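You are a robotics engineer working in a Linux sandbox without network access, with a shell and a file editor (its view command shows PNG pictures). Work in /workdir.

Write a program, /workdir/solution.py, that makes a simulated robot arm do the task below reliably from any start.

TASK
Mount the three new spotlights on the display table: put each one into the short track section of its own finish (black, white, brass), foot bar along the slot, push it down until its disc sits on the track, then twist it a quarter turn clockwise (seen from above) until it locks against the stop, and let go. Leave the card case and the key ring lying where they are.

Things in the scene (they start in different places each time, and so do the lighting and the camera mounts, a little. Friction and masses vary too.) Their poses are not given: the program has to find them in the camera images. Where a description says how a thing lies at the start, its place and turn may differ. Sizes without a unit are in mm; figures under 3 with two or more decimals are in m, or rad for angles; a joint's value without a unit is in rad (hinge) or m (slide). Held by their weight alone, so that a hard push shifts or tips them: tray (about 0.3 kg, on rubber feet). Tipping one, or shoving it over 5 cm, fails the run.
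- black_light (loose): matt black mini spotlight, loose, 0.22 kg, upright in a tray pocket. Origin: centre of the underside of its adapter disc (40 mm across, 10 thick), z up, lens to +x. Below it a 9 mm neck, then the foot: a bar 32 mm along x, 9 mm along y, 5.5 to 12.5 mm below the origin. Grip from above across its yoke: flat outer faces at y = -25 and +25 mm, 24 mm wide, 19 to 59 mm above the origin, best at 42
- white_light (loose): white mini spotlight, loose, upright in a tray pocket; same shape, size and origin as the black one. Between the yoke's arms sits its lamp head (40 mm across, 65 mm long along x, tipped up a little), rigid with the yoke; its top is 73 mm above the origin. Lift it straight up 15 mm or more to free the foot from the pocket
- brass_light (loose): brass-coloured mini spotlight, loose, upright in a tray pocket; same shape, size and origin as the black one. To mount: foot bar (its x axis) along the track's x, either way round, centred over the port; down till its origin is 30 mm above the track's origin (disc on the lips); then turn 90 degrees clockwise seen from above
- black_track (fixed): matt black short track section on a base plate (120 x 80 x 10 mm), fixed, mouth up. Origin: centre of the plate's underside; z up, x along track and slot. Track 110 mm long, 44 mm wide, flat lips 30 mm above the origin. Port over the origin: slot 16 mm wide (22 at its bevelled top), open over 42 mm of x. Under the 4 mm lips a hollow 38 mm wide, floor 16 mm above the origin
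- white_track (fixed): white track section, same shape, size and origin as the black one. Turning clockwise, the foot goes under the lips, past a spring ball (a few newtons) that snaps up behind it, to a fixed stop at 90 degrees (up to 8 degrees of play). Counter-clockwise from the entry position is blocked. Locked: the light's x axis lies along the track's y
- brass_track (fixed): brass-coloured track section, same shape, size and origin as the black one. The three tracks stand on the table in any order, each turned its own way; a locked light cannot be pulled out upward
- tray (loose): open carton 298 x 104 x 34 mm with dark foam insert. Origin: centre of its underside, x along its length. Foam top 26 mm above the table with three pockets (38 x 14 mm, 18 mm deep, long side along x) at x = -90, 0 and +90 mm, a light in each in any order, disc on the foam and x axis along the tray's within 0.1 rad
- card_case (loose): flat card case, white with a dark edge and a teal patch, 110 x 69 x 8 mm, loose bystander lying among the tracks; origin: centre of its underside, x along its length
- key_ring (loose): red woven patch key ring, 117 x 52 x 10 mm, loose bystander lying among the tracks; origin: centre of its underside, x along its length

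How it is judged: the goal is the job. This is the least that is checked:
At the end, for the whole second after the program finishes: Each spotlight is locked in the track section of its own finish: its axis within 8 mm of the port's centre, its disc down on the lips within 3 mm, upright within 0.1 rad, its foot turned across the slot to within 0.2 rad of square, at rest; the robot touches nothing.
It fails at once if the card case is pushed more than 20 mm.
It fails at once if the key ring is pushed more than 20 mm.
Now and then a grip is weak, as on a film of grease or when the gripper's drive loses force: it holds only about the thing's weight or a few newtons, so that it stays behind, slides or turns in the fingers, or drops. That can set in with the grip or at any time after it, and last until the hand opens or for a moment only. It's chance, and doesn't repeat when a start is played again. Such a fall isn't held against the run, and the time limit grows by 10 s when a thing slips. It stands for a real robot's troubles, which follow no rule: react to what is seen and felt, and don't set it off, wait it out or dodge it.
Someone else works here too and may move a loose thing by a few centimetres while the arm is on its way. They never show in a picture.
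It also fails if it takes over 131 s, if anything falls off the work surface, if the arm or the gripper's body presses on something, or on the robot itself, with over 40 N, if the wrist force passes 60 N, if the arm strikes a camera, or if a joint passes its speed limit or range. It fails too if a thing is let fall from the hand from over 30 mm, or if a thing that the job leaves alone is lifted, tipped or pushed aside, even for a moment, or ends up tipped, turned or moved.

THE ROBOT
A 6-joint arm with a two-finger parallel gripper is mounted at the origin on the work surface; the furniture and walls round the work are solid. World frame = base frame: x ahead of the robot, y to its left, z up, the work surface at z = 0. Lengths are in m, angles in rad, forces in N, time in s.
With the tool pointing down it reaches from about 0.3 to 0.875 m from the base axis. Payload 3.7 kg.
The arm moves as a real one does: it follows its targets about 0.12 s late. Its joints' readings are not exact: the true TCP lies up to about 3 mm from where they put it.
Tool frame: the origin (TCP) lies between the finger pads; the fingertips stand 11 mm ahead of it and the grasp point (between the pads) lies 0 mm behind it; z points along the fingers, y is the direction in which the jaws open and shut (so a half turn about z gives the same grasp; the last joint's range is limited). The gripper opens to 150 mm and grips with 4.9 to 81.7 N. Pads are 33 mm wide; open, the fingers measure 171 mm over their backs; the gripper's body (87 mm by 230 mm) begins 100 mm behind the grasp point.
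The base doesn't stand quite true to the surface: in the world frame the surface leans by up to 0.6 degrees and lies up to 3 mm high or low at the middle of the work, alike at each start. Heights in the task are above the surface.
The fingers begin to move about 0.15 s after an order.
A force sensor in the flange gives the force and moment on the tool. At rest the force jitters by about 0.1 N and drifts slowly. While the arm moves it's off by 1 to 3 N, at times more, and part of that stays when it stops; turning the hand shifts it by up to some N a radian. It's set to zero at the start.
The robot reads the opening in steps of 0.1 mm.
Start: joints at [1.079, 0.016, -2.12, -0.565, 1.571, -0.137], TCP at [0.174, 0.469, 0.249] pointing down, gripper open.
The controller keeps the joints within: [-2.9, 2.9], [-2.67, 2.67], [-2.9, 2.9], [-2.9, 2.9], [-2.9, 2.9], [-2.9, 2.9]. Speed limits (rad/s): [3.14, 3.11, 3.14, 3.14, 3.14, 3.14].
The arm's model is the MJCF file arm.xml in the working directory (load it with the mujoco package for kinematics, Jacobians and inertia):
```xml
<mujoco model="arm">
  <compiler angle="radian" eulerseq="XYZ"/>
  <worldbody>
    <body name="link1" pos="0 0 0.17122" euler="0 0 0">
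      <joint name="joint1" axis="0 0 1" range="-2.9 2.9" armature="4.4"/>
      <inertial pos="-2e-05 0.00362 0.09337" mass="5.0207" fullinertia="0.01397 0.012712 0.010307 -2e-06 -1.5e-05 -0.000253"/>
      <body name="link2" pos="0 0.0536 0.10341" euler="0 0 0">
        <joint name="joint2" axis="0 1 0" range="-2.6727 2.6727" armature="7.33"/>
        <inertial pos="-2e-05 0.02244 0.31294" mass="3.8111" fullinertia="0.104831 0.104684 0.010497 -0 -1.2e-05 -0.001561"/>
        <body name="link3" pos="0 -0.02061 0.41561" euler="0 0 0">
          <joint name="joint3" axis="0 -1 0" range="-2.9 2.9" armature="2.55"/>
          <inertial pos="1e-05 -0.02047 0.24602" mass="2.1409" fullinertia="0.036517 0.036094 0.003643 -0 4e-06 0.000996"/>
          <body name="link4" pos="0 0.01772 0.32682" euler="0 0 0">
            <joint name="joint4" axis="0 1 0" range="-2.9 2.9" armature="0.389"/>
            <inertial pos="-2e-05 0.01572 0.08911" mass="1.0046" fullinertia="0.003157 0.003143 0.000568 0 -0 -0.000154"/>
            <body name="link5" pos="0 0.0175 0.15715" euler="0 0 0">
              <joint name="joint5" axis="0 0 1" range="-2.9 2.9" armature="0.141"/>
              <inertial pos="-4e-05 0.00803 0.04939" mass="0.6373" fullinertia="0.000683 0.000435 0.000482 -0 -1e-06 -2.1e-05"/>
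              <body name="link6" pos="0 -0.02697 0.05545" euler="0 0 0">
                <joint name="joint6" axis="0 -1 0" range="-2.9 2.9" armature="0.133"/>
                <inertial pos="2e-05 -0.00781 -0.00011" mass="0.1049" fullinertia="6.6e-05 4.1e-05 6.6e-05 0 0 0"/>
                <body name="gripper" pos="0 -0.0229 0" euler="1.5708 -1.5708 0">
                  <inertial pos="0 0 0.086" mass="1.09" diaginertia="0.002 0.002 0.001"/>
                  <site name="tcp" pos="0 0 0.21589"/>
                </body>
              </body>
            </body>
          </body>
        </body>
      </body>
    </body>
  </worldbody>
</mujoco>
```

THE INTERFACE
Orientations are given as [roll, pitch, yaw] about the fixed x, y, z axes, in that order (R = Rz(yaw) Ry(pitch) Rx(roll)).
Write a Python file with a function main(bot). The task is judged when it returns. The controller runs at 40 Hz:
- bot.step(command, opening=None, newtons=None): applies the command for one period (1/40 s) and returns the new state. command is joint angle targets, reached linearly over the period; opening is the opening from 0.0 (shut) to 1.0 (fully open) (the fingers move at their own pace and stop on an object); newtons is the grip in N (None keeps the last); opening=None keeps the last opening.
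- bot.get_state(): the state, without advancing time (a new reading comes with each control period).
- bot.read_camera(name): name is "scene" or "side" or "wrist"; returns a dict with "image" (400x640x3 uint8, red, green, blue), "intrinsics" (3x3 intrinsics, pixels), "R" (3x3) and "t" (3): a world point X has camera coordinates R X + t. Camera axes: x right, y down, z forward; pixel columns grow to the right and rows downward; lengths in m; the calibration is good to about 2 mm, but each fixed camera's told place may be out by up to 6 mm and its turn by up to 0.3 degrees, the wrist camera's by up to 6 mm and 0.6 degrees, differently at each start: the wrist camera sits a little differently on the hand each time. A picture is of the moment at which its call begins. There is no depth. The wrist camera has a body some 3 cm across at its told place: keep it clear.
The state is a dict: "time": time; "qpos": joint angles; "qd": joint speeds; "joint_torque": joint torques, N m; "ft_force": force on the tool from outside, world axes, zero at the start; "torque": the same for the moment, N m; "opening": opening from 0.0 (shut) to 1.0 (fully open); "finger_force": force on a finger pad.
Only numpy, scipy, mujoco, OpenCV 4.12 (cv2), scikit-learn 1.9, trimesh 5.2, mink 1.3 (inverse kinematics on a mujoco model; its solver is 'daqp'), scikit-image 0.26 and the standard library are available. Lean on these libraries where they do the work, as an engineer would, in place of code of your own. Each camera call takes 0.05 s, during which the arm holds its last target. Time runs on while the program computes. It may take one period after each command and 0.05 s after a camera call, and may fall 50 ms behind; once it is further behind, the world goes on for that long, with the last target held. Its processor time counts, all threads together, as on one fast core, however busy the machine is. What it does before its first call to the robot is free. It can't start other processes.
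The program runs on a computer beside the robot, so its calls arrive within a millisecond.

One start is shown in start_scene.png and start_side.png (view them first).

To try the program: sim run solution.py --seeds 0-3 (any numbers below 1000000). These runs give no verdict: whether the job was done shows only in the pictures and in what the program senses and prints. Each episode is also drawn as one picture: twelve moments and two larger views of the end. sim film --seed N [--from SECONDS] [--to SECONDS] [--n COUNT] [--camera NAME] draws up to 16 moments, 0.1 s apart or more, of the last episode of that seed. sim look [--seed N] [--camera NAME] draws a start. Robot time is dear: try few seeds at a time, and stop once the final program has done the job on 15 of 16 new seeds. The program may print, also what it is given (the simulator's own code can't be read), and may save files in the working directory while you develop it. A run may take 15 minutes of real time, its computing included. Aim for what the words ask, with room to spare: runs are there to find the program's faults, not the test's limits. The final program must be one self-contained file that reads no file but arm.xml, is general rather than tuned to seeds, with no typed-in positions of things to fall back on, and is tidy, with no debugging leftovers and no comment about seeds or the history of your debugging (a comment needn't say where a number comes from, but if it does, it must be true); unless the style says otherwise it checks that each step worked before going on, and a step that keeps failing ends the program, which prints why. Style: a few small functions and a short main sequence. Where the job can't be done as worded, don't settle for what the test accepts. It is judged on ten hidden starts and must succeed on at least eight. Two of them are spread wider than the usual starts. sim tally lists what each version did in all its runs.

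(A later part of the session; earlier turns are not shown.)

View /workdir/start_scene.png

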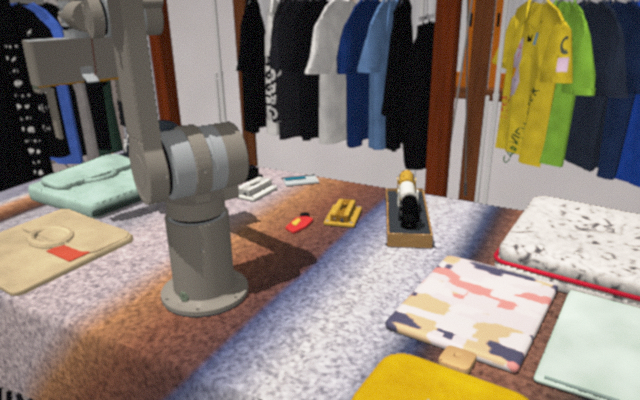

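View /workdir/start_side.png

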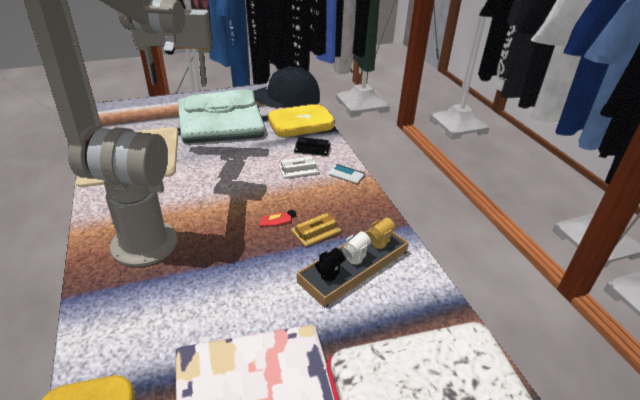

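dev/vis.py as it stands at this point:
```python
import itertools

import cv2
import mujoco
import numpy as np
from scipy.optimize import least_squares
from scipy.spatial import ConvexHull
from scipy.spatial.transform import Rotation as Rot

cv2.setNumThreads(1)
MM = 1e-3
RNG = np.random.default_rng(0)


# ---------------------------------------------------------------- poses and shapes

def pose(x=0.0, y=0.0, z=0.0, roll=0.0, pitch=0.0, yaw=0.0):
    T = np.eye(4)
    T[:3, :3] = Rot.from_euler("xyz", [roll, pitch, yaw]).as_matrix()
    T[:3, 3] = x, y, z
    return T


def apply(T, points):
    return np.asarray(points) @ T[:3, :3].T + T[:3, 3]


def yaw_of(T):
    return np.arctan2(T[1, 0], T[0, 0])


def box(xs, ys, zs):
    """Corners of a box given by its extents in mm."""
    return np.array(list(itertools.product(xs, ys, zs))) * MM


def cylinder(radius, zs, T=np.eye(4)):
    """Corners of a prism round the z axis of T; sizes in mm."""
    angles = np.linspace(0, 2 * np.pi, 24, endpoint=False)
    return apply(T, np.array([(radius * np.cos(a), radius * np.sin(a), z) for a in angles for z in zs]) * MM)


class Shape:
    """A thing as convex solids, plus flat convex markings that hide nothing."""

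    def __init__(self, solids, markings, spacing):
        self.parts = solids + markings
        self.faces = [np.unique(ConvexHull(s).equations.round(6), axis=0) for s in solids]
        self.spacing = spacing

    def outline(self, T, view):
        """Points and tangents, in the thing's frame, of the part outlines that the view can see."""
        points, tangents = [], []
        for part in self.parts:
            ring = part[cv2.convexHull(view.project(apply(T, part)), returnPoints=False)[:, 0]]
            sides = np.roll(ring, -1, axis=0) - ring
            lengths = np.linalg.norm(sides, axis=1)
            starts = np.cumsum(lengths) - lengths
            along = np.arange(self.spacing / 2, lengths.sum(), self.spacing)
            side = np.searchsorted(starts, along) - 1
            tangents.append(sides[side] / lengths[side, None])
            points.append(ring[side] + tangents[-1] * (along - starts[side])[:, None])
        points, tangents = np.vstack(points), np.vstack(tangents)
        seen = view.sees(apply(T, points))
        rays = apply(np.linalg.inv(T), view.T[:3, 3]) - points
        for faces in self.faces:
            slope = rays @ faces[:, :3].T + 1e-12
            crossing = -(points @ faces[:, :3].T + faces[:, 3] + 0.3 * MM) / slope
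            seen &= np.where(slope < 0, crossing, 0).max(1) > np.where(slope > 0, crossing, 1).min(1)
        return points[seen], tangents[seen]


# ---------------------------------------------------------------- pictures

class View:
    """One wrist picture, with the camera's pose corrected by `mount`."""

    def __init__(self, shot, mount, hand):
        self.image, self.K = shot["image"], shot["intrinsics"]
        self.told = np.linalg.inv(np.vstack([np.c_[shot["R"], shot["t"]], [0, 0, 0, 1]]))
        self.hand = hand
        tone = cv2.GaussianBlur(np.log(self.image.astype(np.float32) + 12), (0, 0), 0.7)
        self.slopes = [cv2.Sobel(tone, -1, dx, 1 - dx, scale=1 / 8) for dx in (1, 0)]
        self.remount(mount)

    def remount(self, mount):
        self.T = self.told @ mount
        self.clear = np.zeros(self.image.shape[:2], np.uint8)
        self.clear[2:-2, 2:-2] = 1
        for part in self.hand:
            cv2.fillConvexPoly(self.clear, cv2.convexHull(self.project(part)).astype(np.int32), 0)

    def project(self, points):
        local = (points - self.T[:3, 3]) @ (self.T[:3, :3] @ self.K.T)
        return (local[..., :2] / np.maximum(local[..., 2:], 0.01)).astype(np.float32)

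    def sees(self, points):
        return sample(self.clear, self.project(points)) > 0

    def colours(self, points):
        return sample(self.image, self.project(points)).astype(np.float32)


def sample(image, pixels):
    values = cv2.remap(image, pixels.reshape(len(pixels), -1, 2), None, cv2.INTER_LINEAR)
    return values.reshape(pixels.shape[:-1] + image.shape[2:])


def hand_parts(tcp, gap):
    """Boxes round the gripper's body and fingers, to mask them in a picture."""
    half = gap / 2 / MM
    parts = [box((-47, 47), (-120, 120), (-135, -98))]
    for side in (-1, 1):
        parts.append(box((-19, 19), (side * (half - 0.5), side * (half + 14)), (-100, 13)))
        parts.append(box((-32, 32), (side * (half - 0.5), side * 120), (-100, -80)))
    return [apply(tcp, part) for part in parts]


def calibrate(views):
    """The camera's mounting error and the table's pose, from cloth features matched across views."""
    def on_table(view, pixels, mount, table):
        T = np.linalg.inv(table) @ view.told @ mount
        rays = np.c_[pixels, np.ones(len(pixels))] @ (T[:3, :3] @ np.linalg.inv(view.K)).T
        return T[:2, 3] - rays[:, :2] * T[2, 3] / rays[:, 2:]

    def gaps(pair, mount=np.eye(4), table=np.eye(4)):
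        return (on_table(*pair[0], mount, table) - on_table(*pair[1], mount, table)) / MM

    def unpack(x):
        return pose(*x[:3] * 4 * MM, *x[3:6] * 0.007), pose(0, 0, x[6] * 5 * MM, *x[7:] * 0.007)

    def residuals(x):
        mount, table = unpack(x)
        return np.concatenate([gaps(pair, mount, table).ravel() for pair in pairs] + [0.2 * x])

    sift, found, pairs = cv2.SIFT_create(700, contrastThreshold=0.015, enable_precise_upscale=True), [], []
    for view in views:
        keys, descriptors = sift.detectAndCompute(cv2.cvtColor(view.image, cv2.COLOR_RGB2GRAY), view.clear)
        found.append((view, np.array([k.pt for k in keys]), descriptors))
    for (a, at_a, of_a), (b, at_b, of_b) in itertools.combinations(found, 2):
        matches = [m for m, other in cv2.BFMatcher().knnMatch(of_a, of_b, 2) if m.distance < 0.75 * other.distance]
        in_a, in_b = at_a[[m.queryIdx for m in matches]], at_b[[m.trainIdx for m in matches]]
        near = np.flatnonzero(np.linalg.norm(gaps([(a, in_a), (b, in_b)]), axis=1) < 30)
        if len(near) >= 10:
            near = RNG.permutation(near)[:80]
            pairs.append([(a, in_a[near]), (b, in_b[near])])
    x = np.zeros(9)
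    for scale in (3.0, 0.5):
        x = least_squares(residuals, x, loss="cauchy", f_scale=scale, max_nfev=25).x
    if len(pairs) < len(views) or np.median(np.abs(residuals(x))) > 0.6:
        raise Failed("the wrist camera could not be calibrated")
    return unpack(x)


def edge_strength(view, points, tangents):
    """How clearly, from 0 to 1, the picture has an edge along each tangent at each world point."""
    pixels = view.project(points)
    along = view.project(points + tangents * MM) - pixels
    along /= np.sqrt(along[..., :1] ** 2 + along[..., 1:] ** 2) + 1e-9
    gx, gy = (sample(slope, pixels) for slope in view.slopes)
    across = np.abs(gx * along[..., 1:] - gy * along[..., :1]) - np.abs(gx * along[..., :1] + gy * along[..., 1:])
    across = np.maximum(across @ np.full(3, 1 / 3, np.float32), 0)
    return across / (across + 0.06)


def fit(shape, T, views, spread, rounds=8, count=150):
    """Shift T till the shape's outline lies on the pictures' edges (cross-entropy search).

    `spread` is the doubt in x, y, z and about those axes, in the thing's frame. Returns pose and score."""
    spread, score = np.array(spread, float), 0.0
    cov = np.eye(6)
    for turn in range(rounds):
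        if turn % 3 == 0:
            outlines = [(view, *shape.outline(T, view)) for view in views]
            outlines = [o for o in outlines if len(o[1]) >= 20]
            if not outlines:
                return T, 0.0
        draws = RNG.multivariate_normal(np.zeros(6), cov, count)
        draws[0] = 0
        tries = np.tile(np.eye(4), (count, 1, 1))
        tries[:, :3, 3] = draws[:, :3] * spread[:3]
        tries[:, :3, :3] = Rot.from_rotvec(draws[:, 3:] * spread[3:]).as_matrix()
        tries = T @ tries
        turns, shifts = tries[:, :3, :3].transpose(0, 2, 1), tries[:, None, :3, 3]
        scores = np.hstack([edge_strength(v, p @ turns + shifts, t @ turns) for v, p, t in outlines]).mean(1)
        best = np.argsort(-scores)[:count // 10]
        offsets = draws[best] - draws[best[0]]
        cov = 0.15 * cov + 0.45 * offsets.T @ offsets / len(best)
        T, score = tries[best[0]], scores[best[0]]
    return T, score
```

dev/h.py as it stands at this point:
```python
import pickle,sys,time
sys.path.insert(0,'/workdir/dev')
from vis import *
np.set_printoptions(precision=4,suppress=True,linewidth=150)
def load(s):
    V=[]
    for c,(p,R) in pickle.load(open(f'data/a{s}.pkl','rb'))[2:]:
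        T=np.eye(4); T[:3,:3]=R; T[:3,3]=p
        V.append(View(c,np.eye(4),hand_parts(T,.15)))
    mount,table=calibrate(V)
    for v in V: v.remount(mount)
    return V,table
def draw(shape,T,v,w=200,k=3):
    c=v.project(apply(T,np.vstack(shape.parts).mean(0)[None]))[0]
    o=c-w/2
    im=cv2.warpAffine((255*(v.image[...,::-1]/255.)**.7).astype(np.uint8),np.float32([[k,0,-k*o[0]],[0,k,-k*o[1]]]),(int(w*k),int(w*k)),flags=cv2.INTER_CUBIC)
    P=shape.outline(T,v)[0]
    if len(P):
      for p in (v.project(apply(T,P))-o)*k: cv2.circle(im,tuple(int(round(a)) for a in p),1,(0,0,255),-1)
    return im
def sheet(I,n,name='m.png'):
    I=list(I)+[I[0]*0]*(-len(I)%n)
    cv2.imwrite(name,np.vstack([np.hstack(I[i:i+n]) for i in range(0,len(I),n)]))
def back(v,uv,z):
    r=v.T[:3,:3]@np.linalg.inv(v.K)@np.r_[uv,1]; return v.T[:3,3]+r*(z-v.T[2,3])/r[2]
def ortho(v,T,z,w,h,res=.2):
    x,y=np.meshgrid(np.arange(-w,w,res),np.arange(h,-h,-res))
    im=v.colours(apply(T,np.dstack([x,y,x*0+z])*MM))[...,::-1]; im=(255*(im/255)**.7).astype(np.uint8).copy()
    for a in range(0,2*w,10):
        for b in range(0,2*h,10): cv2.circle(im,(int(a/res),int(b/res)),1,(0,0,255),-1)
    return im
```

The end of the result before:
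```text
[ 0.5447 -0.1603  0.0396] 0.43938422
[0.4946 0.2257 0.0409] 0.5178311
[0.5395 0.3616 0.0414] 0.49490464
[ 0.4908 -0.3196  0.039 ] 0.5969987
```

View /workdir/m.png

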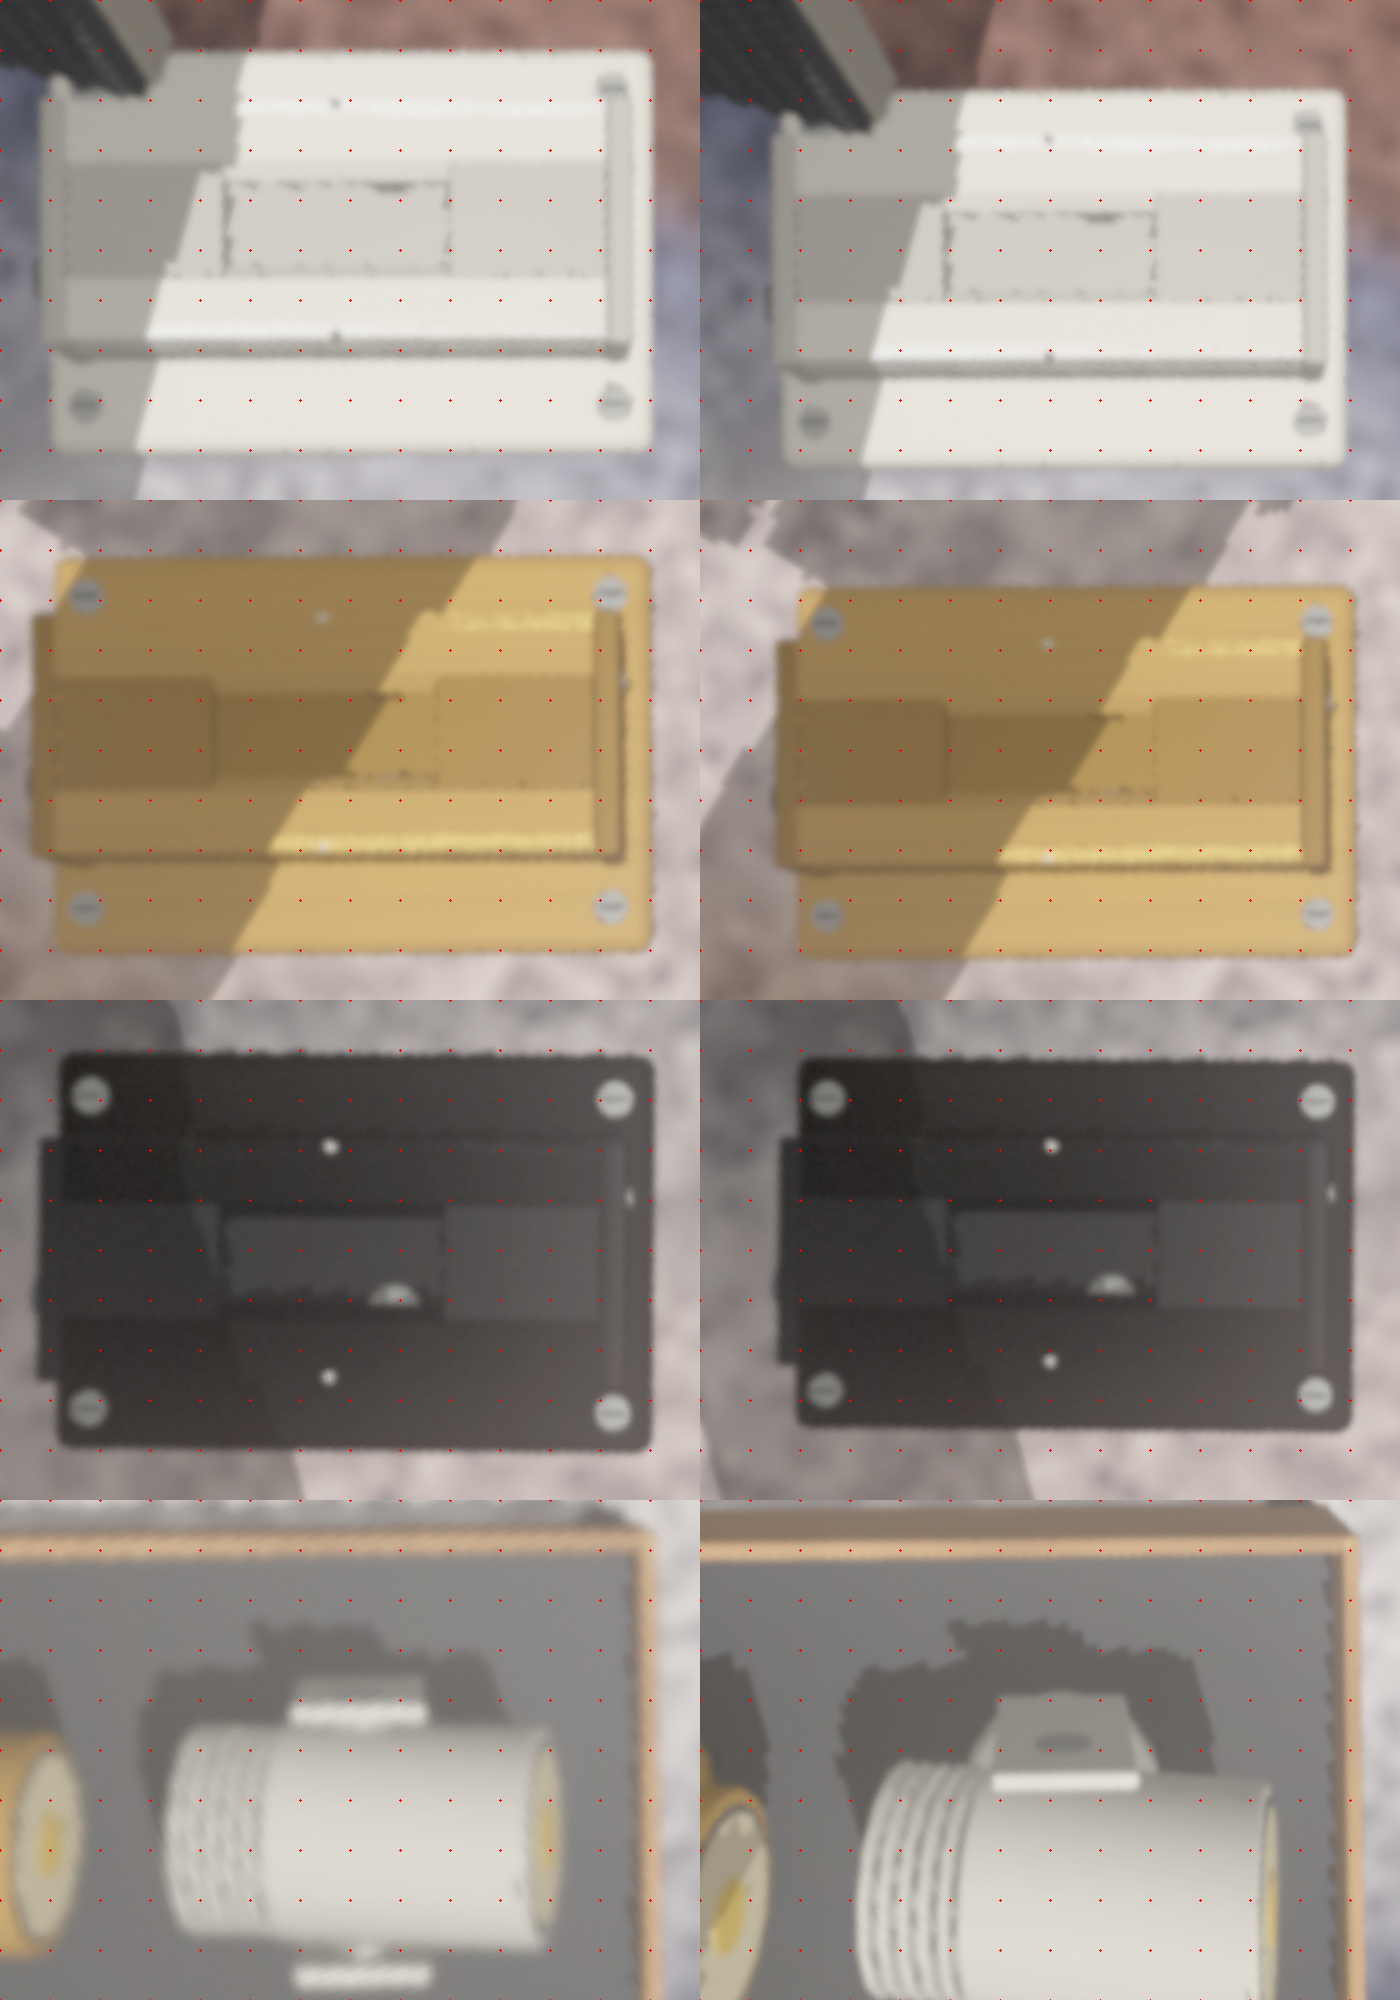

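```bash
cd /workdir; python - <<'E'
s=open('dev/vis.py').read()
s=s.replace('''    def residuals(x):
        mount, table = unpack(x)
        return np.concatenate([gaps(pair, mount, table).ravel() for pair in pairs] + [0.2 * x])
''','''    def residuals(x, limit):
        mount, table = unpack(x)
        errors = np.concatenate([gaps(pair, mount, table).ravel() for pair in pairs])
        return np.r_[errors / np.hypot(1, errors / limit), x]
''')
s=s.replace('''    for scale in (3.0, 0.5):
        x = least_squares(residuals, x, loss="cauchy", f_scale=scale, max_nfev=25).x
''','''    for limit in (10.0, 2.0, 0.7):
        x = least_squares(residuals, x, args=(limit,), max_nfev=10).x
''').replace("residuals(x))","residuals(x, 10.0))")
open('dev/vis.py','w').write(s)
E
cat > dev/t2.py <<'E'
from h import *
TY=Shape([],[box((-149,149),(-52,52),(34,)),box((-146,146),(-49,49),(34,))],5*MM)
def light(g):
    a,zc,fr,mid,bk,rf,rl=g
    H=pose(z=zc*MM,pitch=np.pi/2-np.radians(a))
    return Shape([cylinder(20,(mid,fr),H),cylinder(rf,(bk,mid),H),box((-12,12),(22,25),(14,59)),box((-12,12),(-25,-22),(14,59)),cylinder(20,(0,10))],[cylinder(rl,(fr+.3,),H)],2.5*MM)
g=np.array([15,45,31,-16,-34,19,17.]); L=[]
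for s,uv,yaw in((1,(367,175),-.27),(2,(285,175),.27),(4,(395,190),-.6)):
    V,tb=load(s); p=back(V[3],uv,.034); T,sc=fit(TY,tb@pose(p[0],p[1],yaw=yaw),V,[.006,.006,0,0,0,.03],12); print(T[:3,3],sc)
    for x in(-.09,0,.09): L.append([T@pose(x,0,.026),V[1:7],T@pose(x,0,.026)])
def score(g):
    S=light(g); r=[]
    for T,V,_ in L:
        for v in V:
            p,t=S.outline(T,v)
            if len(p)>20: r.append(edge_strength(v,apply(T,p),t@T[:3,:3].T))
    return np.concatenate(r).mean()
for it in range(3):
    for l in L: l[0],sc=fit(light(g),l[0],l[1],[.002,.002,0,0,0,.05]); print((np.linalg.inv(l[2])@l[0])[:2,3],round(sc,2),end=' ')
    for k in range(7):
        c=[g+np.eye(7)[k]*d for d in np.arange(-3,3.1,.5)]; g=max(c,key=score)
    print('\n',g,score(g))
sheet([draw(light(g),L[i][0],L[i][1][j],150,3.5) for i,j in((2,3),(1,4),(5,3),(5,4),(4,3),(4,4),(5,5),(8,3),(0,2))],3)
E
python dev/t2.py
```

View /workdir/m.png

```text
[ 0.4934 -0.3211 -0.0018] 0.57168376
[ 0.4963 -0.2096 -0.0025] 0.5593973
[ 0.466  -0.3611 -0.0055] 0.55609035
[-0.0002 -0.0012] 0.48 [ 0.0008 -0.0011] 0.37 [ 0.0022 -0.0012] 0.41 [0.0004 0.0005] 0.55 [ 0.0006 -0.0007] 0.5 [ 0.0012 -0.0005] 0.39 [0. 0.] 0.0 [ 0.001  -0.0008] 0.35 [ 0.0022 -0.002 ] 0.38 
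 [ 13.5  47.   32.  -16.  -34.   19.   17. ] 0.44275573
[-0.0006 -0.0013] 0.49 [ 0.0003 -0.0007] 0.39 [ 0.0015 -0.0007] 0.45 [-0.0002  0.0006] 0.56 [ 0.0001 -0.0004] 0.53 [ 0.0011 -0.0004] 0.43 [0. 0.] 0.0 [-0.0003 -0.0003] 0.37 [ 0.0012 -0.001 ] 0.45 
 [ 13.5  47.5  32.5 -15.  -33.5  19.   17. ] 0.4685329
[-0.001  -0.0011] 0.49 [-0.0002 -0.0005] 0.41 [ 0.0008 -0.0005] 0.46 [-0.0003  0.0005] 0.56 [ 0.     -0.0004] 0.55 [ 0.0011 -0.0003] 0.46 [0. 0.] 0.0 [-0.0007 -0.0003] 0.39 [ 0.0005 -0.0007] 0.47 
 [ 13.   48.   32.5 -15.  -33.   19.   17. ] 0.48060066
```

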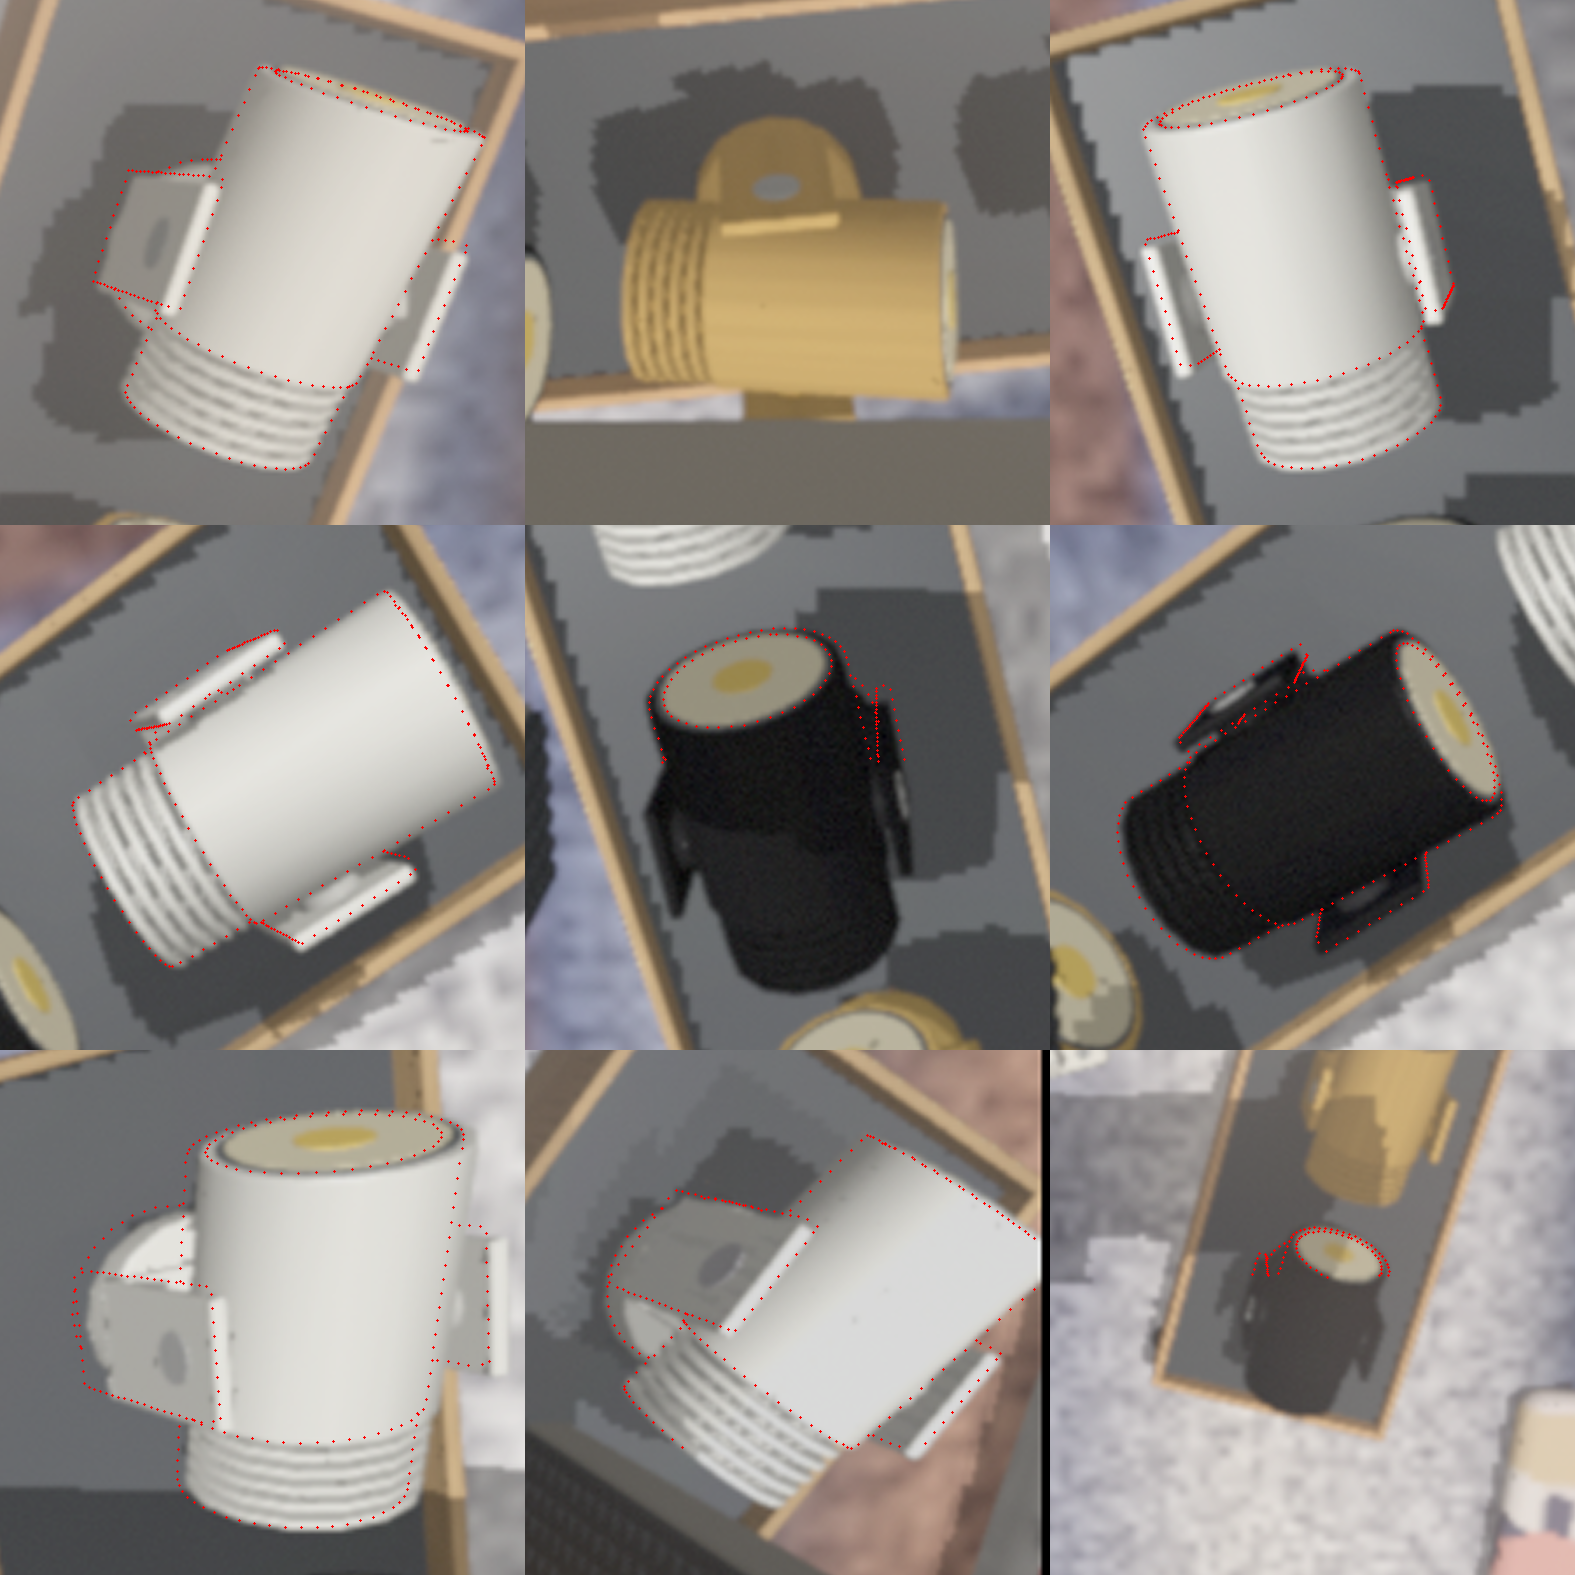

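```bash
cd /workdir; python - <<'E'
s=open('dev/vis.py').read()
s=s.replace("box((-47, 47), (-120, 120), (-135, -98))","box((-33, 33), (-120, 120), (-135, -124))").replace("box((-32, 32), (side * (half - 0.5), side * 120), (-100, -80))","box((-17, 17), (side * (half - 0.5), side * 120), (-125, -90))")
s=s.replace('''RNG = np.random.default_rng(0)
''','''RNG = np.random.default_rng(0)

LIPS, FOAM, GRIP_HEIGHT = 30 * MM, 26 * MM, 42 * MM
POCKETS = (-90 * MM, 0.0, 90 * MM)
TRAVEL_HEIGHT = 0.185
FULL_GAP, GRIP_FORCE = 0.150, 55.0
PERIOD = 1 / 40


class Failed(Exception):
    """A step did not work; the message says why."""
''')
s=s.replace('''

# ---------------------------------------------------------------- pictures
''','''

HALF_TURN = pose(yaw=np.pi)
DOWN = pose(roll=np.pi)
HEAD = pose(z=46.5 * MM, pitch=np.radians(90 - 13))  # z along the lamp's beam
SCREWS = [cylinder(3.5, [10.5], pose(x * MM, y * MM)) for x in (-52.5, 52.5) for y in (-31, 31)]
PLATE = Shape([], [box((-60, 60), (-40, 40), [10])] + SCREWS, 4 * MM)
TRACK = Shape([box((-60, 60), (-40, 40), (0, 10)), box((-55, 55), (-22, 22), (10, 30))],
              SCREWS + [box(xs, (-11, 11), [30]) for xs in ((-51, -21), (21, 51))], 4 * MM)
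RIM = Shape([], [box((-149, 149), (-52, 52), [34]), box((-146, 146), (-49, 49), [34])], 9 * MM)
LIGHT = Shape([cylinder(20, (-15, 32.5), HEAD), cylinder(19, (-32.5, -15), HEAD), cylinder(20, (0, 10)),
               box((-12, 12), (22, 25), (15, 59)), box((-12, 12), (-25, -22), (15, 59)),
               box((-16, 16), (-4.5, 4.5), (-12.5, -5.5))], [cylinder(17, [32.6], HEAD)], 3 * MM)


# ---------------------------------------------------------------- pictures
''')
s+='''

def search(shape, guesses, view, reach, keep):
    """Slide each guess's outline over the view, up to `reach` pixels; return the best level placings."""
    bins, stride = 12, 2
    maps = []
    for angle in np.arange(bins) * np.pi / bins:
        strength = oriented(*view.slopes, np.float32(np.cos(angle)), np.float32(np.sin(angle)))
        strength = cv2.blur(cv2.dilate(strength, np.ones((3, 3))), (3, 3))
        maps.append(np.where(view.clear, strength, np.float32(0.15))[::stride, ::stride])
    reach //= stride
    maps = np.pad(maps, ((0, 0), (reach, reach), (reach, reach)), constant_values=0.15)
    found = []
    for T in guesses:
        points, tangents = shape.outline(T, view, masked=False)
        pixels = view.project(apply(T, points))
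        along = view.project(apply(T, points + tangents * MM)) - pixels
        kinds = np.round(np.arctan2(along[:, 1], along[:, 0]) * bins / np.pi).astype(int) % bins
        cells = np.round(pixels / stride).astype(int).clip(0, np.array(maps.shape[:0:-1]) - 2 * reach - 1)
        votes = sum(maps[k, v:v + 2 * reach + 1, u:u + 2 * reach + 1] for k, (u, v) in zip(kinds, cells)) / len(cells)
        rows, columns = np.nonzero(votes == cv2.dilate(votes, np.ones((15, 15))))
        centre = apply(T, points.mean(0))
        for i in np.argsort(-votes[rows, columns])[:keep]:
            pixel = view.project(centre) + (np.array([columns[i], rows[i]]) - reach) * stride
            found.append((votes[rows[i], columns[i]], shifted(T, view.at_height(pixel, centre[2]) - centre)))
    best = []
    for _, T in sorted(found, key=lambda f: -f[0]):
        if all(distance(T, other) > 0.02 or angle_between(T, other) > 0.4 for other in best):
            best.append(T)
        if len(best) == keep:
            break
    return best


def top_view(views, plane):
    """A plan of the work area at the given plane, merged from all views, which removes the arm's shadow."""
    K = np.array([[2500, 0, 170], [0, 2500, 320], [0, 0, 1.0]])
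    inverse = np.linalg.inv(plane @ pose(0.53, 0, 5) @ DOWN)
    rows, columns = np.mgrid[:640, :340]
    points = apply(plane, np.dstack([0.53 + (columns - 170) * 2 * MM, (320 - rows) * 2 * MM, 0 * rows]))
    seen = np.array([view.sees(points) for view in views])[..., None]
    layers = np.sort(np.where(seen, [view.colours(points) for view in views], 255), axis=0)
    count = seen.sum(0, keepdims=True)
    image = (np.take_along_axis(layers, (count - 1) // 2, 0) + np.take_along_axis(layers, count // 2, 0))[0] / 2
    plan = View({"image": image.astype(np.uint8), "intrinsics": K, "R": inverse[:3, :3], "t": inverse[:3, 3]}, np.eye(4), [])
    plan.clear = cv2.erode((count[0] > 0).astype(np.uint8), np.ones((7, 7)))
    return plan


def colour_of(points, views):
    """Median colour of world points over the views that see them."""
    return np.median(np.vstack([view.colours(points)[view.sees(points)] for view in views]), axis=0)


def by_finish(poses, patch, views):
    """Name three things by the colour of `patch`: the yellowest is brass, the darker of the others black."""
    colours = [colour_of(apply(T, patch), views) for T in poses]
    *greys, brass = np.argsort([c[0] - c[2] for c in colours])
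    black, white = sorted(greys, key=lambda i: colours[i].sum())
    if colours[brass][0] < 1.4 * colours[brass][2] or colours[white].sum() < 1.4 * colours[black].sum():
        raise Failed("the three finishes could not be told apart")
    return {"black": poses[black], "white": poses[white], "brass": poses[brass]}


def find_tracks(views, table):
    guesses = [table @ pose(0.53, yaw=yaw) for yaw in np.radians(np.arange(-90, 90, 5))]
    candidates = search(PLATE, guesses, top_view(views, table @ pose(z=10 * MM)), 300, 10)
    fits = [fit(TRACK, T, views, [3 * MM, 3 * MM, 0, 0, 0, 0.04], 5, 60) for T in candidates]
    tracks = []
    for T, score in sorted(fits, key=lambda f: -f[1]):
        print("cand", T[:3, 3].round(3), round(yaw_of(T), 2), round(score, 3))  #DBG
        if score > 0.15 and all(distance(T, other) > 0.07 for other in tracks):
            tracks.append(T)
    if len(tracks) < 3:
        raise Failed("fewer than three tracks were seen")
    return by_finish(tracks[:3], box((-40, -20, 0, 20, 40), (-16, 16), [30]), views)


def find_lights(views, table):
    guesses = [table @ pose(0.53, yaw=yaw) for yaw in np.radians(np.arange(-90, 90, 3))]
    candidates = search(RIM, guesses, top_view(views, table @ pose(z=34 * MM)), 300, 3)
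    tray, score = max((fit(RIM, T, views, [3 * MM, 3 * MM, 0, 0, 0, 0.02], 6, 60) for T in candidates), key=lambda f: f[1])
    print("tray", tray[:3, 3].round(3), round(yaw_of(tray), 2), round(score, 3))  #DBG
    if score < 0.25:
        raise Failed("the tray was not seen")
    return by_finish([tray @ pose(x, 0, FOAM) for x in POCKETS], box((-10, 0, 10), (-6, 0, 6), [60]), views)


# ---------------------------------------------------------------- the robot

class Robot:
    """Straight moves, the gripper, forces and wrist pictures."""

    def __init__(self, bot):
        self.kinematics = mink.Configuration(mujoco.MjModel.from_xml_path("arm.xml"))
        self.task = mink.FrameTask("tcp", "site", position_cost=1.0, orientation_cost=1.0)
        self.bot, self.state = bot, bot.get_state()
        self.q = np.array(self.state["qpos"])
        self.mount = np.eye(4)

    def fk(self, q):
        self.kinematics.update(q)
        return self.kinematics.get_transform_frame_to_world("tcp", "site").as_matrix()

    def ik(self, T, q=None):
        """Joint angles for the tool pose T, near q or else elbow up; None if out of reach."""
        if q is None:
            bearing = np.arctan2(T[1, 3], T[0, 3])
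            q = np.array([bearing, 0.2, -2.0, -0.63, np.pi / 2, wrap(bearing - yaw_of(T))])
        self.task.set_target(mink.SE3.from_matrix(T))
        for _ in range(30):
            self.kinematics.update(q)
            step = mink.solve_ik(self.kinematics, [self.task], 1.0, "daqp", damping=1e-8, limits=[])
            q = q + step / max(1, np.abs(step).max() / 0.3)
            if np.abs(step).max() < 1e-4:
                return q if np.all(np.abs(q) < self.kinematics.model.jnt_range[:, 1] - 0.04) else None
        return None

    @property
    def tcp(self):
        return self.fk(self.state["qpos"])

    @property
    def gap(self):
        return self.state["opening"] * FULL_GAP

    def step(self, T):
        q = self.ik(T, self.q)
        if q is None or np.abs(q - self.q).max() > 2.8 * PERIOD:
            raise Failed("the arm cannot follow the path")
        self.q, self.state = q, self.bot.step(q)

    def rest(self, seconds=0.3, **grip):
        """Hold still; returns the force and moment at the end."""
        readings = []
        for _ in range(round(seconds / PERIOD)):
            self.state = self.bot.step(self.q, **grip)
            readings.append(self.wrench)
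        return np.mean(readings[-4:], axis=0)

    @property
    def wrench(self):
        return np.r_[self.state["ft_force"], self.state["torque"]]

    def move(self, goal, speed=0.35, until=None):
        """Take the tool point straight to `goal`. Returns True if `until` stopped it on the way."""
        q0, q1 = self.q, self.ik(goal)
        if q1 is None:
            raise Failed("the pose is out of reach")
        start = self.fk(q0)
        length, swing = distance(start, goal), np.abs(q1 - q0).max()
        seconds = max(length / speed, 1.9 * np.sqrt(length), swing / 1.2, 0.8 * np.sqrt(swing), 0.1)
        for s in np.linspace(0, 1, int(seconds / PERIOD) + 2)[1:]:
            s = s * s * (3 - 2 * s)
            T = self.fk(q0 + s * (q1 - q0))
            T[:3, 3] = start[:3, 3] + s * (goal[:3, 3] - start[:3, 3])
            self.step(T)
            if until and until():
                return True
        return False

    def rise(self):
        T = self.fk(self.q)
        self.move(at_height(T, max(T[2, 3], TRAVEL_HEIGHT)))

    def jaws(self, gap):
        """Order a gap and wait till the fingers stand still."""
        self.rest(0.25, opening=gap / FULL_GAP, newtons=GRIP_FORCE)
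        for _ in range(30):
            before = self.gap
            self.rest(0.1)
            if abs(self.gap - before) < 0.25 * MM:
                return

    def look(self):
        self.rest()
        return View(self.bot.read_camera("wrist"), self.mount, hand_parts(self.tcp, self.gap))


# ---------------------------------------------------------------- the job

def survey(robot):
    """Pictures of the whole work area, with the hand turned and tilted so that they also calibrate the camera."""
    views = []
    for x, y, z, roll, pitch, yaw in SURVEY:
        robot.move(pose(x, y, z, roll, pitch, yaw) @ DOWN)
        views.append(robot.look())
    robot.mount, table = calibrate(views)
    print("mount", robot.mount[:3, 3].round(4), "table", apply(table, [.5, 0, 0]).round(4), table[:2, 2].round(4))  #DBG
    for view in views:
        view.remount(robot.mount)
    return views, table


def measure_port(robot, track, views):
    """A light's pose when seated in the track, the way round that leaves the wrist room for the twist."""
    bearing = np.arctan2(track[1, 3], track[0, 3])
    if not -2.2 < wrap(bearing - yaw_of(track)) < 0.95:
        track = track @ HALF_TURN
    robot.move(track @ pose(z=0.13) @ DOWN)
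    close = robot.look()
    t0 = track  #DBG
    track, _ = fit(TRACK, track, [close] + views, [MM, MM, 1.5 * MM, 0, 0, 0.01], 5, 60)
    track, score = fit(TRACK, track, [close], [1.5 * MM, 1.5 * MM, 0, 0, 0, 0.015])
    dbg("port", TRACK, track, close, score, t0)  #DBG
    if score < 0.12:
        raise Failed("a track was not where it had been seen")
    return track @ pose(z=LIPS)


def locate(robot, guess):
    """Look down on an upright light near `guess` and return its pose."""
    robot.move(at_height(nearest_turn(robot, guess @ DOWN), TRAVEL_HEIGHT - 0.02))
    view = robot.look()
    guesses = [guess @ pose(yaw=yaw + half) for yaw in np.linspace(-0.45, 0.45, 7) for half in (0, np.pi)]
    fits = [fit(LIGHT, T, [view], [2 * MM, 2 * MM, 0, 0, 0, 0.06], 6, 100) for T in search(LIGHT, guesses, view, 50, 3)]
    light, score = max(fits, key=lambda f: f[1])
    dbg("locate", LIGHT, light, view, score, guess)  #DBG
    return light


def nearest_turn(robot, hand):
    options = [(T, robot.ik(T)) for T in (hand, hand @ HALF_TURN)]
    return min((o for o in options if o[1] is not None), key=lambda o: abs(o[1][5]))[0]


def in_hand(robot, held):
    view = robot.look()
    light, score = fit(LIGHT, robot.tcp @ held, [view], [2 * MM, 0.7 * MM, 2 * MM, 0, 0.04, 0.005], 9)
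    dbg("hand", LIGHT, light, view, score, robot.tcp @ np.linalg.inv(YOKE_GRIP))  #DBG
    return np.linalg.inv(robot.tcp) @ light


def pick(robot, light):
    hand = nearest_turn(robot, light @ YOKE_GRIP)
    robot.move(shifted(hand, [0, 0, 0.06]))
    robot.move(hand)
    in_hand(robot, np.linalg.inv(hand) @ light)
    robot.jaws(0)
    print("gap", robot.gap, robot.state["finger_force"])  #DBG
    robot.rise()
    return in_hand(robot, np.linalg.inv(hand) @ light)


def seat(robot, held, port):
    robot.move(at_height(port @ np.linalg.inv(held), TRAVEL_HEIGHT))
    robot.move(port @ pose(z=0.022) @ np.linalg.inv(held))
    in_hand(robot, held)
    hand = port @ pose(z=0.022) @ YOKE_GRIP
    robot.move(hand)
    zero = robot.rest()
    for i in range(120):
        push = robot.wrench[2] - zero[2]
        if push > 4:
            break
        hand = shifted(hand, [0, 0, -0.3 * MM])
        robot.step(hand)
    print("seat", (np.linalg.inv(port) @ robot.tcp)[:3, 3].round(4), (robot.rest() - zero).round(2))  #DBG
    for i in range(94):
        w = robot.wrench - zero
        hand = shifted(hand, [0, 0, np.clip((w[2] - 4) * 0.005, -.1, .1) * MM]) @ pose(yaw=np.radians(1))
        robot.step(hand)
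        if abs(w[5]) > 0.6:
            break
    print("twist", i, (robot.rest() - zero).round(2))  #DBG


def main(bot):
    robot = Robot(bot)
    views, table = survey(robot)
    tracks, lights = find_tracks(views, table), find_lights(views, table)
    ports = {f: measure_port(robot, tracks[f], views) for f in sorted(tracks, key=lambda f: -tracks[f][1, 3])}
    robot.rest(PERIOD, opening=0.6)
    for finish, port in ports.items():
        seat(robot, pick(robot, locate(robot, lights[finish])), port)
        robot.jaws(0.09)
        robot.rise()
        locate(robot, port @ pose(yaw=-np.pi / 2))
'''
s=s.replace("import mujoco","import mink\nimport mujoco")
s=s.replace('''def box(''','''def wrap(angle):
    return (angle + np.pi) % (2 * np.pi) - np.pi


def shifted(T, offset):
    T = T.copy()
    T[:3, 3] += offset
    return T


def at_height(T, z):
    return shifted(T, [0, 0, z - T[2, 3]])


def distance(A, B):
    return np.linalg.norm(A[:3, 3] - B[:3, 3])


def angle_between(A, B):
    return np.arccos(np.clip((np.sum(A[:3, :3] * B[:3, :3]) - 1) / 2, -1, 1))


def box(''',1)
s=s.replace("def outline(self, T, view):","def outline(self, T, view, masked=True):").replace("seen = view.sees(apply(T, points))","seen = view.sees(apply(T, points)) | (not masked)")
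s=s.replace('''    def sees(self''','''    def at_height(self, pixel, z):
        ray = self.T[:3, :3] @ np.linalg.solve(self.K, [*pixel, 1])
        return self.T[:3, 3] + ray * (z - self.T[2, 3]) / ray[2]

    def sees(self''')
a=s.index("    gx, gy = (sample"); b=s.index("def fit(")
s=s[:a]+'''    return oriented(*(sample(slope, pixels) for slope in view.slopes), along[..., :1], along[..., 1:])


'''+s[b:]
s=s.replace('''def edge_strength(''','''def oriented(gx, gy, dx, dy):
    """Strength, from 0 to 1, of an edge running along (dx, dy), given the colour gradient (gx, gy)."""
    across = np.abs(gx * dy - gy * dx) - np.abs(gx * dx + gy * dy)
    across = np.maximum(across[..., 0] + across[..., 1] + across[..., 2], 0)
    return across / (across + 0.18)


def edge_strength(''')
s=s.replace('''PERIOD = 1 / 40
''','''PERIOD = 1 / 40
SURVEY = [(0.42, 0.36, 0.33, 0.0, 0.0, 1.2), (0.47, 0.20, 0.34, 0.25, 0.0, 0.3), (0.50, 0.10, 0.34, 0.0, 0.0, -0.5),
          (0.42, -0.05, 0.33, 0.0, -0.2, 0.0), (0.48, -0.18, 0.34, -0.25, 0.0, -0.2), (0.48, -0.32, 0.30, 0.0, 0.0, -1.1)]
''')
s=s.replace('''HEAD = pose(''','''YOKE_GRIP = pose(z=GRIP_HEIGHT) @ DOWN
HEAD = pose(''')
open('dev/work.py','w').write(s)
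E
cat > dev/tail.py <<'E'

import pickle, traceback
_P, _LOG, _SHOTS, _BOT = [], [], [], []
def dbg(tag, shape, T, v, score, ref):
    D = np.linalg.inv(ref) @ T
    t = _BOT[0].get_state()['time'] if _BOT else 0
    print(f"{t:6.1f} {tag} score {score:.2f} d", (D[:3, 3] * 1e3).round(1), np.degrees(Rot.from_matrix(D[:3, :3]).as_rotvec()).round(1))
    _P.append((f"{t:.0f} {tag} {score:.2f}", 'TRACK' if shape is TRACK else 'LIGHT', T, v.image, v.K, v.told, v.T, v.hand))
class _Rec:
    def __init__(s, b): s.b = b
    def get_state(s): return s.b.get_state()
    def step(s, q, **k):
        r = s.b.step(q, **k); _LOG.append((q, r)); return r
    def read_camera(s, n):
        st = s.b.get_state(); c = s.b.read_camera(n); _SHOTS.append((c, st)); return c
_main = main
def main(bot):
    np.set_printoptions(suppress=True, linewidth=160)
    _BOT.append(bot)
    try: _main(_Rec(bot))
    except Exception: print(traceback.format_exc())
    finally:
        name = 'data/r%06d.pkl' % (int(abs(_SHOTS[0][0]['intrinsics'][0, 0]) * 1e6) % 1000000)
        pickle.dump((_P, _LOG, _SHOTS), open(name, 'wb')); print('saved', name)
E
cat > dev/run.sh <<'E'
cd /workdir; cat dev/work.py $2 dev/tail.py > dev/try.py; sim run dev/try.py --seeds $1 > dev/out.txt
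awk '/^seed [0-9]+:/{s=$2; sub(":","",s)} /saved data/{system("mv "$2" data/s"s".pkl")}' dev/out.txt; cat dev/out.txt
E
cat > dev/h.py <<'E'
import pickle,sys,time
exec(open('/workdir/dev/work.py').read()+open('/workdir/dev/tail.py').read())
np.set_printoptions(precision=4,suppress=True,linewidth=150)
class FB:
    def get_state(s): return {'qpos':np.zeros(6)}
RB=Robot(FB())
def loada(s):
    V=[]
    for c,(p,R) in pickle.load(open(f'data/a{s}.pkl','rb'))[2:]:
        T=np.eye(4); T[:3,:3]=R; T[:3,3]=p
        V.append(View(c,np.eye(4),hand_parts(T,.15)))
    mount,table=calibrate(V)
    for v in V: v.remount(mount)
    return V,table
def load(s):
    V=[View(c,np.eye(4),hand_parts(RB.fk(st['qpos']),st['opening']*.15)) for c,st in pickle.load(open(f'data/s{s}.pkl','rb'))[2]]
    mount,table=calibrate(V[:6])
    for v in V: v.remount(mount)
    return V,table
def pview(p):
    I=np.linalg.inv(p[5]); return View(dict(image=p[3],intrinsics=p[4],R=I[:3,:3],t=I[:3,3]),I@p[6],p[7])
def draw(shape,T,v,w=200,k=2,txt=''):
    c=v.project(apply(T,np.vstack(shape.parts).mean(0)[None]))[0]
    o=c-w/2
    im=cv2.warpAffine((255*(v.image[...,::-1]/255.)**.7).astype(np.uint8),np.float32([[k,0,-k*o[0]],[0,k,-k*o[1]]]),(int(w*k),int(w*k)),flags=cv2.INTER_CUBIC)
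    P=shape.outline(T,v)[0]
    if len(P):
      for p in (v.project(apply(T,P))-o)*k: cv2.circle(im,tuple(int(round(a)) for a in p),1,(0,0,255),-1)
    cv2.putText(im,txt,(5,20),0,.7,(0,255,0),2)
    return im
def sheet(I,n,name='m.png'):
    I=list(I)+[I[0]*0]*(-len(I)%n)
    cv2.imwrite(name,np.vstack([np.hstack(I[i:i+n]) for i in range(0,len(I),n)]))
def show(s,sl=slice(None),n=5):
    P=pickle.load(open(f'data/s{s}.pkl','rb'))[0][sl]
    sheet([draw(globals()[p[1]],p[2],pview(p),k=1.6,txt=p[0]) for p in P],n)
def log(s,a,b,k=1):
    for q,r in pickle.load(open(f'data/s{s}.pkl','rb'))[1][::k]:
        if a<=r['time']<=b:
            T=RB.fk(r['qpos']); C=RB.fk(q)
            print('%.2f'%r['time'],(T[:3,3]*1e3).round(1),'cz %.1f yaw %.1f/%.1f'%(C[2,3]*1e3,np.degrees(yaw_of(T)),np.degrees(yaw_of(C))),r['ft_force'].round(1),r['torque'].round(2),'%.1f %.1f'%(r['opening']*150,r['finger_force']))
E
cat > dev/t3.py <<'E'
from h import *
for s in (1,2,3,4):
    V,tb=loada(s); V=V[:4]; t=time.process_time()
    a=find_tracks(V,tb); print(time.process_time()-t); b=find_lights(V,tb); print(time.process_time()-t)
    print({k:v[:2,3] for k,v in a.items()},{k:v[:2,3] for k,v in b.items()})
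im=V[0].image.copy(); im[V[0].clear==0,0]=200
cv2.imwrite('m.png',np.vstack([im,np.rot90(top_view(V,tb@pose(z=.01)).image)])[...,::-1])
E
OMP_NUM_THREADS=1 python dev/t3.py
```

View /workdir/m.png

```text
cand [ 0.54   0.362 -0.   ] -0.26 0.509
cand [ 0.494  0.226 -0.   ] 0.56 0.446
cand [ 0.545 -0.162 -0.   ] 0.27 0.393
cand [ 0.525  0.389 -0.   ] 1.32 0.245
cand [ 0.597 -0.35  -0.   ] 1.33 0.242
cand [ 0.564  0.377 -0.   ] 1.33 0.227
cand [ 0.38  -0.289 -0.   ] 1.37 0.211
cand [ 0.397 -0.311 -0.   ] -0.25 0.2
cand [ 0.552  0.337 -0.   ] 1.27 0.194
cand [ 0.515  0.347 -0.   ] 1.32 0.178
0.5810348900000002
tray [ 0.493 -0.321 -0.   ] -0.26 0.573
1.11165218
{'black': array([0.5395, 0.3624]), 'white': array([ 0.5447, -0.1618]), 'brass': array([0.4945, 0.2261])} {'black': array([ 0.4058, -0.2979]), 'white': array([ 0.5796, -0.3447]), 'brass': array([ 0.4927, -0.3213])}
cand [ 0.499  0.287 -0.001] -0.19 0.592
cand [ 0.524  0.021 -0.001] -0.22 0.457
cand [ 0.394  0.158 -0.001] -0.48 0.453
cand [ 0.502  0.296 -0.001] -0.42 0.307
cand [ 0.377 -0.25  -0.001] -1.3 0.279
cand [ 0.589 -0.215 -0.001] 0.26 0.266
cand [ 0.462 -0.225 -0.001] -1.48 0.22
cand [ 0.465 -0.226 -0.001] 1.5 0.216
cand [ 0.401 -0.229 -0.001] 0.26 0.205
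cand [ 0.56  -0.2   -0.001] 0.19 0.2
0.5728270999999996
tray [ 0.496 -0.21  -0.001] 0.26 0.578
1.0435585299999994
{'black': array([0.499 , 0.2868]), 'white': array([0.5244, 0.0209]), 'brass': array([0.3941, 0.1582])} {'black': array([ 0.4961, -0.2104]), 'white': array([ 0.5831, -0.1874]), 'brass': array([ 0.4091, -0.2334])}
cand [ 0.538 -0.023  0.   ] -0.6 0.564
cand [0.466 0.182 0.   ] -0.57 0.454
cand [0.527 0.323 0.   ] 0.47 0.342
cand [ 0.406 -0.459  0.   ] -0.09 0.294
cand [ 0.571 -0.186  0.   ] 0.28 0.274
cand [ 0.577 -0.209  0.   ] 0.27 0.26
cand [ 0.593 -0.194  0.   ] -1.32 0.224
cand [ 0.471 -0.215  0.   ] 0.24 0.217
cand [ 0.552 -0.221  0.   ] -1.58 0.176
cand [ 0.552 -0.221  0.   ] 1.55 0.176
0.5899548789999995
tray [ 0.485 -0.222  0.   ] 0.26 0.566
1.1064659490000004
{'black': array([ 0.538 , -0.0231]), 'white': array([0.5273, 0.3232]), 'brass': array([0.466 , 0.1816])} {'black': array([ 0.5721, -0.1988]), 'white': array([ 0.4852, -0.2219]), 'brass': array([ 0.3982, -0.2451])}
cand [ 0.572  0.01  -0.004] 0.24 0.561
cand [ 0.447  0.223 -0.004] -0.18 0.486
cand [ 0.569  0.374 -0.004] -0.01 0.391
cand [ 0.569  0.403 -0.004] -0.01 0.276
cand [ 0.376 -0.324 -0.004] -0.5 0.255
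cand [ 0.368 -0.3   -0.004] 1.03 0.228
cand [ 0.552 -0.428 -0.004] 0.95 0.221
cand [ 0.406 -0.451 -0.004] -0.07 0.219
cand [ 0.557 -0.016 -0.004] -1.33 0.206
cand [ 0.597 -0.005 -0.004] -1.31 0.195
0.5655118699999999
tray [ 0.467 -0.359 -0.004] -0.55 0.608
1.1019538900000008
{'black': array([0.5723, 0.0096]), 'white': array([0.5695, 0.3741]), 'brass': array([0.4471, 0.223 ])} {'black': array([ 0.3901, -0.3117]), 'white': array([ 0.5437, -0.4057]), 'brass': array([ 0.4669, -0.3587])}
```

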